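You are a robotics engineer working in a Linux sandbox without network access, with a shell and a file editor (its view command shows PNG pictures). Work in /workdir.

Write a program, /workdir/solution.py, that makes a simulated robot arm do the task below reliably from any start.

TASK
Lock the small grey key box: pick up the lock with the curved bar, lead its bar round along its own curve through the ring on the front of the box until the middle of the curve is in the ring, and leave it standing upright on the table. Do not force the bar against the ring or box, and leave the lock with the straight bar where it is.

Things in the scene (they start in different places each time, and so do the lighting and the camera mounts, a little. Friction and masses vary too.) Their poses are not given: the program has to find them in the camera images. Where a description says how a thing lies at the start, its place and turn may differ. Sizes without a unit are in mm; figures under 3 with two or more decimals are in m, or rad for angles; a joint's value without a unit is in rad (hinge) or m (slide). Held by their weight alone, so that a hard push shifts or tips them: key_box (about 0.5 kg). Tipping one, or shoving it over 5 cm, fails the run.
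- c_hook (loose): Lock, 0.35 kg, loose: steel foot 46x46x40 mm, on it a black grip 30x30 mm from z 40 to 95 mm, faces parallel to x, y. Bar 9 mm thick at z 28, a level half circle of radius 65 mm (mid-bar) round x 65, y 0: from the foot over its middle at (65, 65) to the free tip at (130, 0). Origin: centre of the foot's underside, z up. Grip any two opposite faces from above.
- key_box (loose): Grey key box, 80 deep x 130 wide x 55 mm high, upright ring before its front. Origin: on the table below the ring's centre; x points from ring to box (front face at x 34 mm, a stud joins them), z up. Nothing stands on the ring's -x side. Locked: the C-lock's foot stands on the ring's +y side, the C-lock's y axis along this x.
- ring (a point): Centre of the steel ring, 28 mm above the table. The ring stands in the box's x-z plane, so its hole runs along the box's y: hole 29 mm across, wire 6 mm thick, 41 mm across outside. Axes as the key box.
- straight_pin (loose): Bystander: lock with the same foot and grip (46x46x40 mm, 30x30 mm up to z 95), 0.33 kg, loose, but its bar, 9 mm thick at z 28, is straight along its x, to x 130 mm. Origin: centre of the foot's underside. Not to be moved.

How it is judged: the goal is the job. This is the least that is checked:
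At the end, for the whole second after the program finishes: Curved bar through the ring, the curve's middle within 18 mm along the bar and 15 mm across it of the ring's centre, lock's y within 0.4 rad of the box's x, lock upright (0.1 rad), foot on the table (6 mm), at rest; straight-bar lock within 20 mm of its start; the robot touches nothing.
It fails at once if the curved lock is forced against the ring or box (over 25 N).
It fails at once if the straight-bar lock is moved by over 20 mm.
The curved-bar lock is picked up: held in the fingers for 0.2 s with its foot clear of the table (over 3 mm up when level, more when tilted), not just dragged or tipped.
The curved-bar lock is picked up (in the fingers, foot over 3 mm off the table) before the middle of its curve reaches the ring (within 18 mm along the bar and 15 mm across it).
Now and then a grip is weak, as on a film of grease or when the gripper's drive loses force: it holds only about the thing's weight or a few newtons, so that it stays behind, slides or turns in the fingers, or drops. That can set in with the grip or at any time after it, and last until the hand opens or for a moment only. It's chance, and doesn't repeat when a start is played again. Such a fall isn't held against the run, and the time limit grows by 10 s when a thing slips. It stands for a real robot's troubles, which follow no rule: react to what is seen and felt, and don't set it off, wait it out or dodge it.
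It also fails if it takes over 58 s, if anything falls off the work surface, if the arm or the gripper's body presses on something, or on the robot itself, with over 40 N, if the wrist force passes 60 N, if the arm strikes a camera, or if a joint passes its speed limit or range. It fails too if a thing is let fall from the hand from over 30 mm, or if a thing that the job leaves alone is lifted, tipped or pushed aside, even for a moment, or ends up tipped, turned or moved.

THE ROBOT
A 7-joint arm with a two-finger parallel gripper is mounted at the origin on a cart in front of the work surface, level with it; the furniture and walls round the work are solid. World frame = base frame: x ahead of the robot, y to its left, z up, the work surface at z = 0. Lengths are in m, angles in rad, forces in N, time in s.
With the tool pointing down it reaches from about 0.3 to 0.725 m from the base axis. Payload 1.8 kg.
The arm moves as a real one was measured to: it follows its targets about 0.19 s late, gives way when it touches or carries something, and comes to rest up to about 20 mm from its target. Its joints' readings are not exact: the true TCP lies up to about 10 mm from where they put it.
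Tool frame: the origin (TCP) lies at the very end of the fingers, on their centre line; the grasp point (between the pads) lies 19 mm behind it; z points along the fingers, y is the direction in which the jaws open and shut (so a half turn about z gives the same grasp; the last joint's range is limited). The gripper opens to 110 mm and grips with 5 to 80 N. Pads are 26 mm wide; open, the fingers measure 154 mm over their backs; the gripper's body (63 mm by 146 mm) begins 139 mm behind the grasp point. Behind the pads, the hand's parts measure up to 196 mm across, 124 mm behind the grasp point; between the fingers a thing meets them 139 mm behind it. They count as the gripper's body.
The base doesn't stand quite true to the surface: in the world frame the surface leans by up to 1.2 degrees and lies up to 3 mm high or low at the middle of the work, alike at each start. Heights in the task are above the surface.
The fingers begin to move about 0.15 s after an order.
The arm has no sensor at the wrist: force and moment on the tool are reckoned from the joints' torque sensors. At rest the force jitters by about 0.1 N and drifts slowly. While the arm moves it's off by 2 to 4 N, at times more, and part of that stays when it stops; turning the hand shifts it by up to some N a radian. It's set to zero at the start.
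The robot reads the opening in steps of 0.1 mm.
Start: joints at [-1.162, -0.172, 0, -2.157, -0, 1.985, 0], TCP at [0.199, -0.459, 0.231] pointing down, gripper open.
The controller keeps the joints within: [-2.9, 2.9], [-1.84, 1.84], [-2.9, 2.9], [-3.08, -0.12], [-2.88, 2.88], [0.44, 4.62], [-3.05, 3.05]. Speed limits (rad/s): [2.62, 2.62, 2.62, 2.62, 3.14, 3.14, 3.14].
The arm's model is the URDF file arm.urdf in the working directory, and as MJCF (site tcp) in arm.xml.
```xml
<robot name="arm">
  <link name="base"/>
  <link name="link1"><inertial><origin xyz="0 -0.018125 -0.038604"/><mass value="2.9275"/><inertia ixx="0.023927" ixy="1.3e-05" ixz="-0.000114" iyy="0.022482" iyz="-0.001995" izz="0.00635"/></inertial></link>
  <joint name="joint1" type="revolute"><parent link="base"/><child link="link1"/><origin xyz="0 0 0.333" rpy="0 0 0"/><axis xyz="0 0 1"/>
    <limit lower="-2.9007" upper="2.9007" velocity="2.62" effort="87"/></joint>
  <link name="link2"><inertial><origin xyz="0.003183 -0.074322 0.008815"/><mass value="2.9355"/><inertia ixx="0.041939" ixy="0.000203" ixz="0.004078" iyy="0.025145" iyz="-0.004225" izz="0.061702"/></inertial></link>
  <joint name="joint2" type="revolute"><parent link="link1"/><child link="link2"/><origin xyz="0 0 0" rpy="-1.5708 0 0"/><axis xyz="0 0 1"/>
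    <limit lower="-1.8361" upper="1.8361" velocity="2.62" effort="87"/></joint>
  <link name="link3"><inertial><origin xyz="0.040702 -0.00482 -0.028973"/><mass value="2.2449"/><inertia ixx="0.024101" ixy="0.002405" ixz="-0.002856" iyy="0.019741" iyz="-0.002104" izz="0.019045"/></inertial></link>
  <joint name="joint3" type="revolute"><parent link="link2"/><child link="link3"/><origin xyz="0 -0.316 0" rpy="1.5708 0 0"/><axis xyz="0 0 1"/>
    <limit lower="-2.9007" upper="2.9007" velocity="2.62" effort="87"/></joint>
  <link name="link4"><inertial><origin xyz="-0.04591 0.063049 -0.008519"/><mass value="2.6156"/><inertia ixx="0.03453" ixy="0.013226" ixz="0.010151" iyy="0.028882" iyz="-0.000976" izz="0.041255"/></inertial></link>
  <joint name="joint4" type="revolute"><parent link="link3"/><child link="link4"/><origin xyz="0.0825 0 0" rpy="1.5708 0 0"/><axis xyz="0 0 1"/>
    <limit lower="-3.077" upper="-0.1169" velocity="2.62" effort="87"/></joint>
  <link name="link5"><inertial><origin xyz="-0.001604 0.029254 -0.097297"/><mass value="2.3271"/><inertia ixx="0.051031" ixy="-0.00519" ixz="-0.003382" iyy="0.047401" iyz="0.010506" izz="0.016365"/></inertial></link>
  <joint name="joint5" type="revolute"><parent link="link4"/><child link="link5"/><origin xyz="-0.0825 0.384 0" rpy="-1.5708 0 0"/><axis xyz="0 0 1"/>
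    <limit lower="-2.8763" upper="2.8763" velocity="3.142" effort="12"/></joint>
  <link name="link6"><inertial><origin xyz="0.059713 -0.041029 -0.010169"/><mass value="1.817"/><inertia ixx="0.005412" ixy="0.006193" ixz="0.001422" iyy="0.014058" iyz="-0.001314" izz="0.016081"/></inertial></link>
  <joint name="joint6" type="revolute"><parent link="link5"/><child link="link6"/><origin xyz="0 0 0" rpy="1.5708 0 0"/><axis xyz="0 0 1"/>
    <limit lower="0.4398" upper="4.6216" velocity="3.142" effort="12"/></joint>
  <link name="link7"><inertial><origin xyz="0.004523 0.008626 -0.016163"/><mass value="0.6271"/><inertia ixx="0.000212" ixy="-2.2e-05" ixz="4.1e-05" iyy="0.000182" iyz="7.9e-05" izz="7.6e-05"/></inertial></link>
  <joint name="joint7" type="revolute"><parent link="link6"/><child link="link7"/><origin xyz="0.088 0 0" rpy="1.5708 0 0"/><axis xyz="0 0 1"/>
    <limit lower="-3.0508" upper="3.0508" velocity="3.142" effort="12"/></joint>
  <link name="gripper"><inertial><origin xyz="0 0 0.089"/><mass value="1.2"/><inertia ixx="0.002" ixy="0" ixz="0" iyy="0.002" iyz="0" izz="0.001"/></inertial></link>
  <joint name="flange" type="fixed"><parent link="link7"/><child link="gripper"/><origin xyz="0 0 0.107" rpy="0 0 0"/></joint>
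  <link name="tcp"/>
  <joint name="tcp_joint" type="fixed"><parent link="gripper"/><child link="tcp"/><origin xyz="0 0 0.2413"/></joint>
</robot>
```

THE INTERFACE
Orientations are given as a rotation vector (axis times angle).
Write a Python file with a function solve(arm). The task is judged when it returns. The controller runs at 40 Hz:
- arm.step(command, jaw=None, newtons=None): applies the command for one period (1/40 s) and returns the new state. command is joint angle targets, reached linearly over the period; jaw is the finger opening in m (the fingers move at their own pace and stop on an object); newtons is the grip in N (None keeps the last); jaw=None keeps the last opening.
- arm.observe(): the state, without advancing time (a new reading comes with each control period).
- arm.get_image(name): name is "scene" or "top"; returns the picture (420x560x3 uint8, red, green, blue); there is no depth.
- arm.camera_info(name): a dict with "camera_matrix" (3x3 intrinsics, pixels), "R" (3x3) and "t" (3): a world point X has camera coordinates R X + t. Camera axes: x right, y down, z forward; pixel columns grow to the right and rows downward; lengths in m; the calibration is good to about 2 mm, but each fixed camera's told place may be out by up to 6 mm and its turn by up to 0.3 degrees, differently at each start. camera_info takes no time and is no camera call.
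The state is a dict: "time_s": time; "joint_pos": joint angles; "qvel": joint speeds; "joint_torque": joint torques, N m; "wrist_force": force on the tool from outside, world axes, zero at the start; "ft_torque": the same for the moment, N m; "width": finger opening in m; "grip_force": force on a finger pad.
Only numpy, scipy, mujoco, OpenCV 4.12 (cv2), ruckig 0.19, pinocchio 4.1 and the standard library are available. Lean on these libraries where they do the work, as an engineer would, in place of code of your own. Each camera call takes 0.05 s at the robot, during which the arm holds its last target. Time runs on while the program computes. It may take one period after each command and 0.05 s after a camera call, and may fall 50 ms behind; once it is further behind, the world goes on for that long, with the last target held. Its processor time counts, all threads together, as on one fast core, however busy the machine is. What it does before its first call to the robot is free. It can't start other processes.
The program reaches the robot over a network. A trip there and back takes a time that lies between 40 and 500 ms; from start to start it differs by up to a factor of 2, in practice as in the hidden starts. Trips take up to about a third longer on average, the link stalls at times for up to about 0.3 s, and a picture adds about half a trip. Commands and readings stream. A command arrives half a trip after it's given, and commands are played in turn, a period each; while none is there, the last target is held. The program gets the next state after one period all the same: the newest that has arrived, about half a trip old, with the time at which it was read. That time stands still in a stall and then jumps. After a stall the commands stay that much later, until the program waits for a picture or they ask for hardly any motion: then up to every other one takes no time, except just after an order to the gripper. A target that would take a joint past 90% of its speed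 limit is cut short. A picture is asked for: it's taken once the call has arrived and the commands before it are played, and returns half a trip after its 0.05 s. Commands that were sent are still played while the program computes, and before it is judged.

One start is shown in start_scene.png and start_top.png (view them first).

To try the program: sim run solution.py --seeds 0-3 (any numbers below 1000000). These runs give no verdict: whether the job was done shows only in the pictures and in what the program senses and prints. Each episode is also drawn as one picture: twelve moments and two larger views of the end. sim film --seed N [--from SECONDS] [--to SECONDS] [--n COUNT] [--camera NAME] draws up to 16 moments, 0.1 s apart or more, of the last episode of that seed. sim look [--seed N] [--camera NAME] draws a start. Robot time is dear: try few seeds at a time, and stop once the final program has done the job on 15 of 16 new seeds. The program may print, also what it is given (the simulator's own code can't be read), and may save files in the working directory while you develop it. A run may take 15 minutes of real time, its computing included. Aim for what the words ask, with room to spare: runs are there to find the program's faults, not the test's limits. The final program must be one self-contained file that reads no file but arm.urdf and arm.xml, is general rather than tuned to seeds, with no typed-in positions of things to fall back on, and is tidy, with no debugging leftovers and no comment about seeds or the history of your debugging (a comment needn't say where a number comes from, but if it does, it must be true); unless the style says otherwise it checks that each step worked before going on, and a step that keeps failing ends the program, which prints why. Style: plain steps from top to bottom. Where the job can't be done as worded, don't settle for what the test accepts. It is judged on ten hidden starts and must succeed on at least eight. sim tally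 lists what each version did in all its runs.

View /workdir/start_scene.png

View /workdir/start_top.png

```bash
cd /workdir; ls -la; cat arm.xml; sim --help; nproc; python -V
```

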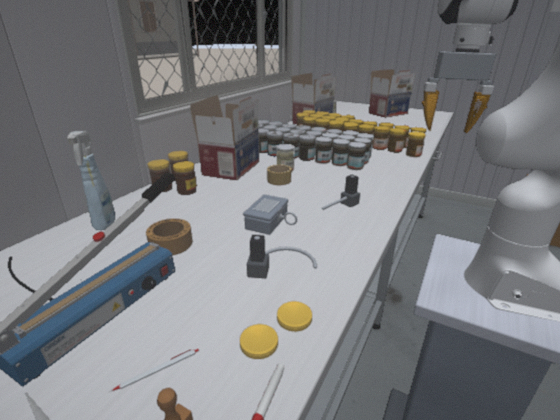

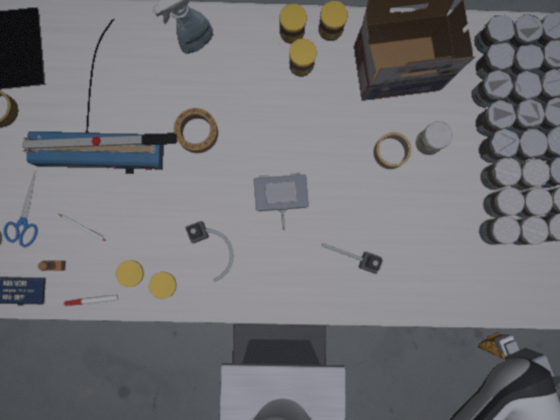

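```text
total 668
drwxr-xr-x  3 agent agent   4096 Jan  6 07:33 .
drwxr-xr-x 23 root  root    4096 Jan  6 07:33 ..
-rw-r--r--  1 agent agent   3548 Jan  1  1970 arm.urdf
-rw-r--r--  1 agent agent   2519 Jan  1  1970 arm.xml
drwxr-xr-x  2 agent agent   4096 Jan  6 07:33 pics
-rw-r--r--  1 agent agent 375589 Jan  1  1970 start_scene.png
-rw-r--r--  1 agent agent 284401 Jan  1  1970 start_top.png
<mujoco model="arm">
  <compiler angle="radian" eulerseq="XYZ"/>
  <worldbody>
    <body name="link1" pos="0 0 0.333" euler="0 0 0">
      <joint name="joint1" axis="0 0 1" range="-2.9007 2.9007" armature="0.159"/>
      <inertial pos="0 -0.018125 -0.038604" mass="2.9275" fullinertia="0.023927 0.022482 0.00635 1.3e-05 -0.000114 -0.001995"/>
      <body name="link2" pos="0 0 0" euler="-1.5708 0 0">
        <joint name="joint2" axis="0 0 1" range="-1.8361 1.8361" armature="0.119"/>
        <inertial pos="0.003183 -0.074322 0.008815" mass="2.9355" fullinertia="0.041939 0.025145 0.061702 0.000203 0.004078 -0.004225"/>
        <body name="link3" pos="0 -0.316 0" euler="1.5708 0 0">
          <joint name="joint3" axis="0 0 1" range="-2.9007 2.9007" armature="0.101"/>
          <inertial pos="0.040702 -0.00482 -0.028973" mass="2.2449" fullinertia="0.024101 0.019741 0.019045 0.002405 -0.002856 -0.002104"/>
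          <body name="link4" pos="0.0825 0 0" euler="1.5708 0 0">
            <joint name="joint4" axis="0 0 1" range="-3.077 -0.1169" armature="0.0946"/>
            <inertial pos="-0.04591 0.063049 -0.008519" mass="2.6156" fullinertia="0.03453 0.028882 0.041255 0.013226 0.010151 -0.000976"/>
            <body name="link5" pos="-0.0825 0.384 0" euler="-1.5708 0 0">
              <joint name="joint5" axis="0 0 1" range="-2.8763 2.8763" armature="0.0529"/>
              <inertial pos="-0.001604 0.029254 -0.097297" mass="2.3271" fullinertia="0.051031 0.047401 0.016365 -0.00519 -0.003382 0.010506"/>
              <body name="link6" pos="0 0 0" euler="1.5708 0 0">
                <joint name="joint6" axis="0 0 1" range="0.4398 4.6216" armature="0.0323"/>
                <inertial pos="0.059713 -0.041029 -0.010169" mass="1.817" fullinertia="0.005412 0.014058 0.016081 0.006193 0.001422 -0.001314"/>
                <body name="link7" pos="0.088 0 0" euler="1.5708 0 0">
                  <joint name="joint7" axis="0 0 1" range="-3.0508 3.0508" armature="0.027"/>
                  <inertial pos="0.004523 0.008626 -0.016163" mass="0.6271" fullinertia="0.000212 0.000182 7.6e-05 -2.2e-05 4.1e-05 7.9e-05"/>
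                  <body name="gripper" pos="0 0 0.107" euler="0 0 0">
                    <inertial pos="0 0 0.089" mass="1.2" diaginertia="0.002 0.002 0.001"/>
                    <site name="tcp" pos="0 0 0.2413"/>
                  </body>
                </body>
              </body>
            </body>
          </body>
        </body>
      </body>
    </body>
  </worldbody>
</mujoco>usage: sim [-h] {run,look,film,tally} ...

positional arguments:
  {run,look,film,tally}

options:
  -h, --help            show this help message and exit
4
Python 3.13.15
```

```bash
cd /workdir; for c in run look film tally; do sim $c --help; done; sim look --seed 1; sim look --seed 2 --camera top; ls pics; sim tally
```

```bash
cd /workdir; python -c "
import cv2
a=cv2.imread('start_top.png')[160:300,170:400];b=cv2.imread('start_scene.png')[160:300,190:420]
import numpy as np
cv2.imwrite('z.png',cv2.resize(np.vstack([a,b]),None,fx=5,fy=5,interpolation=cv2.INTER_CUBIC))
"; python -c "import matplotlib" ; pip list 2>/dev/null
```

View /workdir/z.png

```text
usage: sim run [-h] [--seeds SEEDS] [--film] program

positional arguments:
  program

options:
  -h, --help     show this help message and exit
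  --seeds SEEDS
  --film
usage: sim look [-h] [--seed SEED] [--camera CAMERA]

options:
  -h, --help       show this help message and exit
  --seed SEED
  --camera CAMERA
usage: sim film [-h] [--seed SEED] [--from START] [--to STOP] [--n N]
                [--camera CAMERA]

options:
  -h, --help       show this help message and exit
  --seed SEED
  --from START
  --to STOP
  --n N
  --camera CAMERA
usage: sim tally [-h] [program]

positional arguments:
  program

options:
  -h, --help  show this help message and exit
picture: /workdir/pics/look_1.png
picture: /workdir/pics/look_2.png
look_1.png
look_2.png
no runs yet
```

```text
Traceback (most recent call last):
  File "<string>", line 1, in <module>
    import matplotlib
ModuleNotFoundError: No module named 'matplotlib'
```

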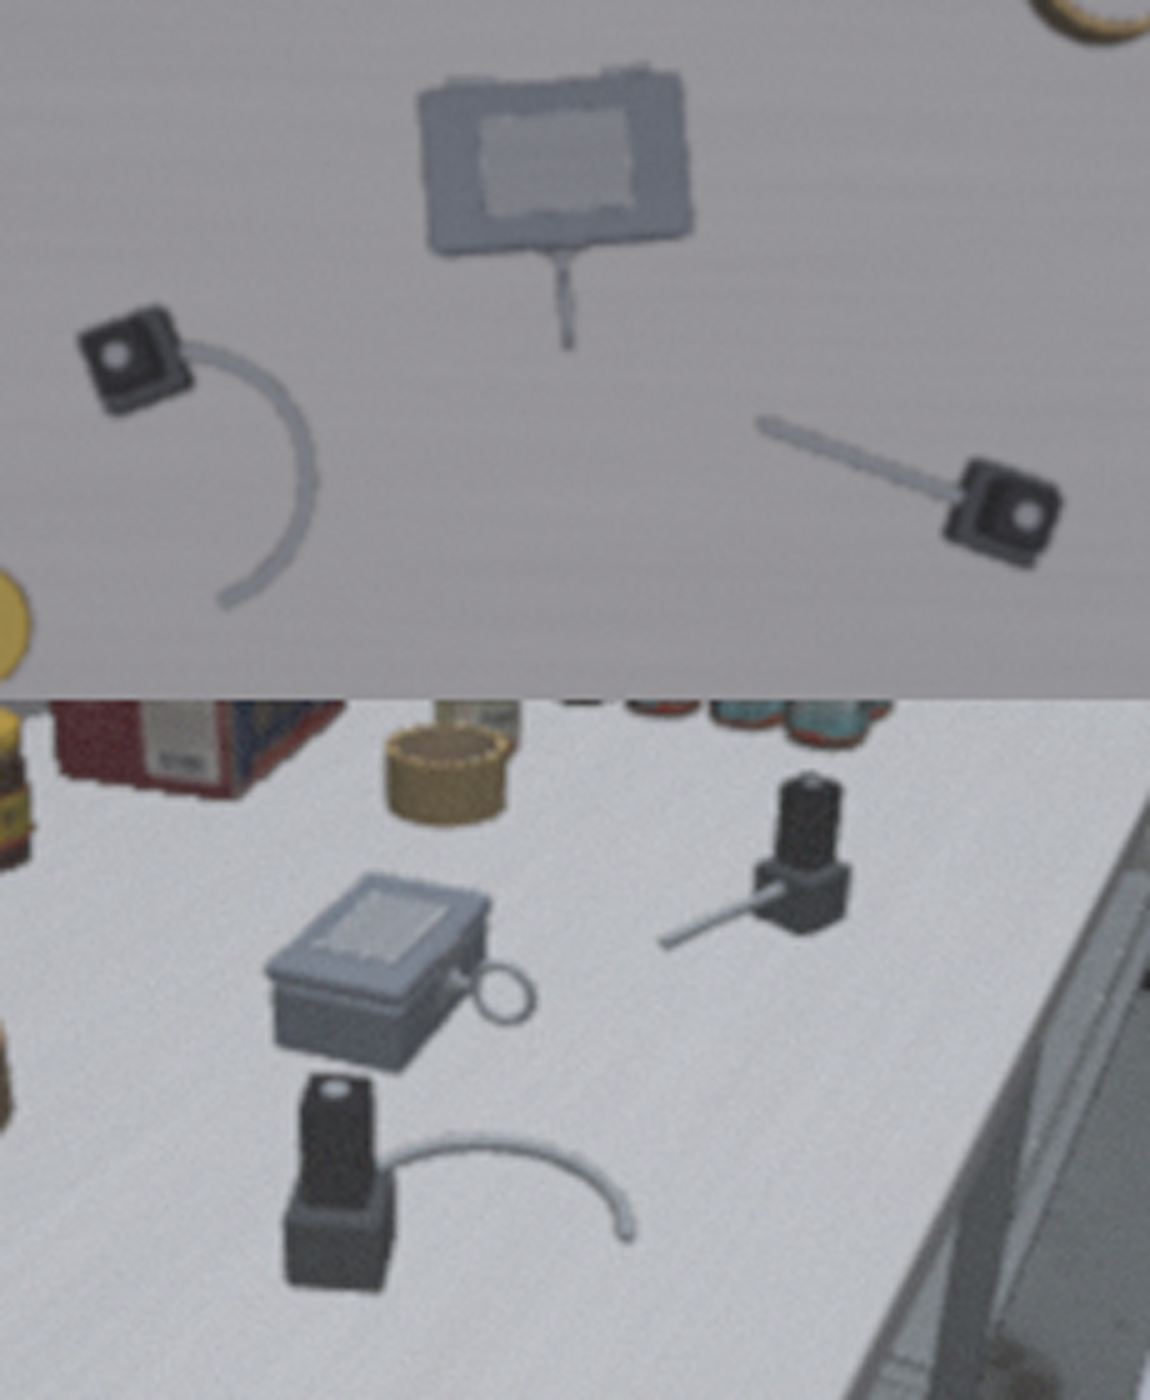

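```bash
cd /workdir; mkdir -p data; cat > cap.py <<'E'
import numpy as np, pickle, time, os
def solve(arm):
    d={n:(arm.get_image(n),arm.camera_info(n)) for n in ('scene','top')}
    print(arm.observe())
    print({n:d[n][1] for n in d})
    k=len([f for f in os.listdir('data') if f.startswith('cap')])
    pickle.dump(d,open('data/cap%d_%d.pkl'%(k,np.random.randint(1e6)),'wb'))
E
time sim run cap.py --seeds 0-1; ls data pics; for s in 3 4 5 6 7 8 9 10 11 12 13 14; do sim look --seed $s >/dev/null; done; python -c "
import cv2;print(cv2.imread('pics/look_1.png').shape,cv2.imread('pics/look_2.png').shape)"
```

View /workdir/pics/look_1.png

```text
seed 0: ran (1.77 s)
  peaks (forces smoothed over 0.04 s; joint_speed as a share of its limit): {'wrist_N': 0.05, 'joint_speed': 0.0}
  printed:
    {'time_s': 0.4083, 'joint_pos': array([-1.16200029e+00, -1.68247068e-01, -9.44149549e-07, -2.16205017e+00,
           -7.84186382e-07,  1.98491709e+00, -9.07634059e-07]), 'qvel': array([ 0.00051103, -0.00050026, -0.00018142, -0.00031306,  0.00020168,
           -0.0006222 , -0.00080426]), 'joint_torque': array([  0.47384425, -28.37054248,   0.38550332,  25.99292549,
             0.7944079 ,   2.75673221,  -0.04835754]), 'wrist_force': array([-0.14414321, -0.36924943,  0.07847141]), 'ft_torque': array([-0.06442732,  0.01222212, -0.02000806]), 'grip_force': 0.0, 'width': 0.110484}
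    {'scene': {'camera_matrix': array([[343.5204645 ,   0.        , 281.01046816],
           [  0.        , 343.5204645 , 209.89925558],
           [  0.        ,   0.        ,   1.        ]]), 'R': array([[-0.88481418, -0.46586812, -0.00841185],
           [-0.20986866,  0.41458789, -0.88547842],
           [ 0.41600362, -0.78171848, -0.46460436]]), 't': array([0.47199054, 0.14948906, 0.7763087 ])}, 'top': {'camera_matrix': array([[543.5536005 ,   0.        , 284.72123768],
           [  0.        , 543.5536005 , 210.73318487],
           [  0.        ,   0.        ,   1.        ]]), 'R': array([[ 0.00275362, -0.99989643,  0.01412587],
           [-0.9978116 , -0.00368055, -0.0660187 ],
           [ 0.06606385, -0.01391316, -0.99771839]]), 't': array([0.04066479, 0.56222078, 1.39075618])}}
seed 1: ran (1.74 s)
  peaks (forces smoothed over 0.04 s; joint_speed as a share of its limit): {'wrist_N': 0.05, 'joint_speed': 0.0}
  printed:
    {'time_s': 0.3833, 'joint_pos': array([-1.16199934e+00, -1.68245374e-01,  6.13315003e-07, -2.16205065e+00,
           -3.52093761e-07,  1.98491844e+00, -9.19168743e-07]), 'qvel': array([-1.29648988e-05,  5.49509509e-04,  2.89416008e-04,  2.53050919e-04,
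           -2.93978008e-04, -1.02896603e-04, -2.22632716e-04]), 'joint_torque': array([ 3.61659450e-01, -2.84730841e+01,  2.80651670e-01,  2.60771802e+01,
            7.64140527e-01,  2.84654650e+00, -7.30229739e-03]), 'wrist_force': array([ 0.00878994,  0.12004744, -0.16512869]), 'ft_torque': array([ 0.000511  , -0.00518334, -0.00961865]), 'grip_force': 0.0, 'width': 0.110484}
    {'scene': {'camera_matrix': array([[343.5204645 ,   0.        , 281.01046816],
           [  0.        , 343.5204645 , 209.89925558],
           [  0.        ,   0.        ,   1.        ]]), 'R': array([[-0.86263788, -0.50572545,  0.00988192],
           [-0.2457186 ,  0.40189657, -0.88210063],
           [ 0.44212923, -0.76336159, -0.47095736]]), 't': array([0.51384495, 0.16062977, 0.7701095 ])}, 'top': {'camera_matrix': array([[543.5536005 ,   0.        , 284.72123768],
           [  0.        , 543.5536005 , 210.73318487],
           [  0.        ,   0.        ,   1.        ]]), 'R': array([[-0.01918972, -0.99965581,  0.01788917],
           [-0.9989104 ,  0.01840797, -0.04288534],
           [ 0.04254128, -0.01869264, -0.99891983]]), 't': array([0.03491195, 0.52816693, 1.39926475])}}
2 run
data:
cap0_891972.pkl
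cap1_870615.pkl

pics:
look_1.png
look_2.png
(420, 560, 3) (420, 560, 3)

real	0m3.192s
user	0m0.025s
sys	0m0.004s
```

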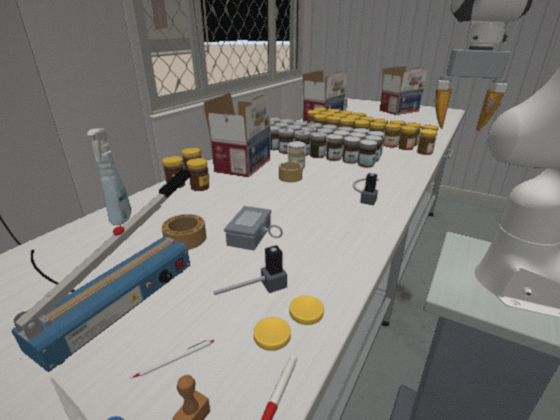

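```bash
cd /workdir; mkdir -p looks; for s in $(seq 0 23); do for c in top scene; do sim look --seed $s --camera $c >/dev/null; cp pics/look_$s.png looks/${c}_$s.png; done; done; ls pics | head -50; python -c "
import cv2,numpy as np
T=[cv2.imread(f'looks/top_{s}.png')[110:340,120:450] for s in range(24)]
cv2.imwrite('z.png',np.vstack([np.hstack(T[i:i+4]) for i in range(0,24,4)]))
T=[cv2.imread(f'looks/scene_{s}.png')[120:350,140:470] for s in range(24)]
cv2.imwrite('z2.png',np.vstack([np.hstack(T[i:i+4]) for i in range(0,24,4)]))
"
```

View /workdir/z.png

View /workdir/z2.png

```text
look_1.png
look_10.png
look_11.png
look_12.png
look_13.png
look_14.png
look_15.png
look_16.png
look_17.png
look_18.png
look_19.png
look_2.png
look_20.png
look_21.png
look_22.png
look_23.png
look_24.png
look_25.png
look_26.png
look_27.png
look_28.png
look_29.png
look_3.png
look_30.png
look_31.png
look_32.png
look_33.png
look_34.png
look_35.png
look_36.png
look_37.png
look_38.png
look_39.png
look_4.png
look_40.png
look_41.png
look_42.png
look_43.png
look_44.png
look_45.png
look_46.png
look_47.png
look_48.png
look_49.png
look_5.png
look_50.png
look_51.png
look_52.png
look_53.png
look_54.png
cp: cannot stat 'pics/look_0.png': No such file or directory
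cp: cannot stat 'pics/look_0.png': No such file or directory
[ WARN:0@0.007] global loadsave.cpp:275 findDecoder imread_('looks/top_0.png'): can't open/read file: check file path/integrity
Traceback (most recent call last):
  File "<string>", line 3, in <module>
    T=[cv2.imread(f'looks/top_{s}.png')[110:340,120:450] for s in range(24)]
       ~~~~~~~~~~~~~~~~~~~~~~~~~~~~~~~~^^^^^^^^^^^^^^^^^
TypeError: 'NoneType' object is not subscriptable
```

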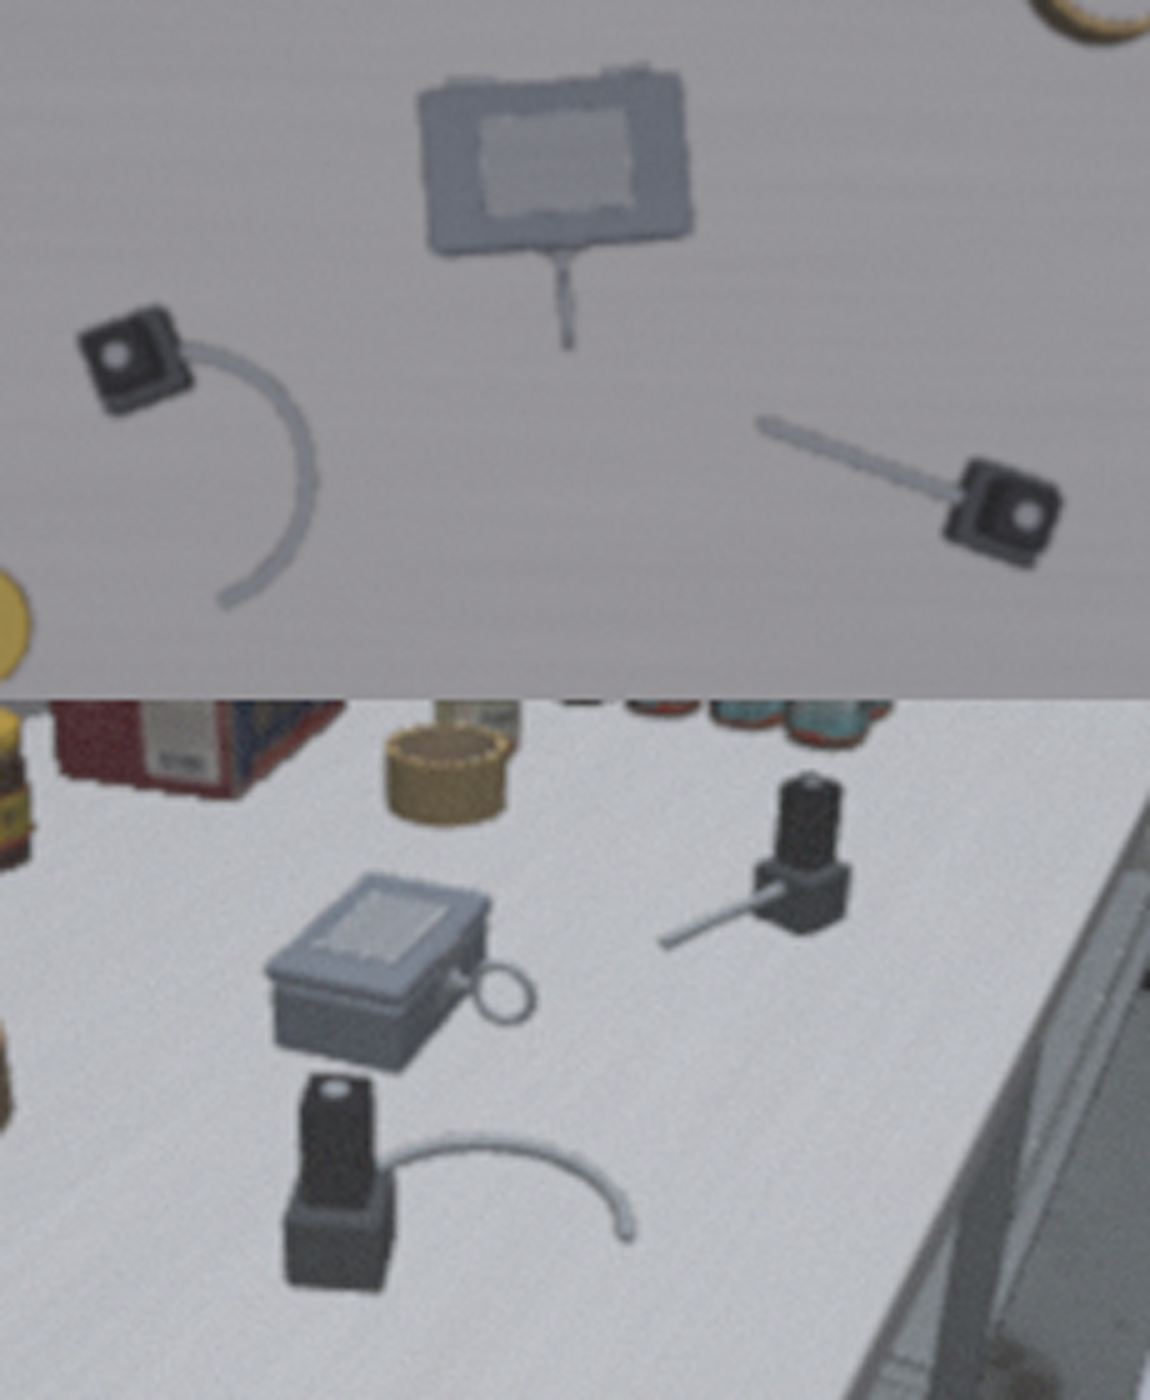

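```text
The path /workdir/z2.png does not exist. Please provide a valid path.
```

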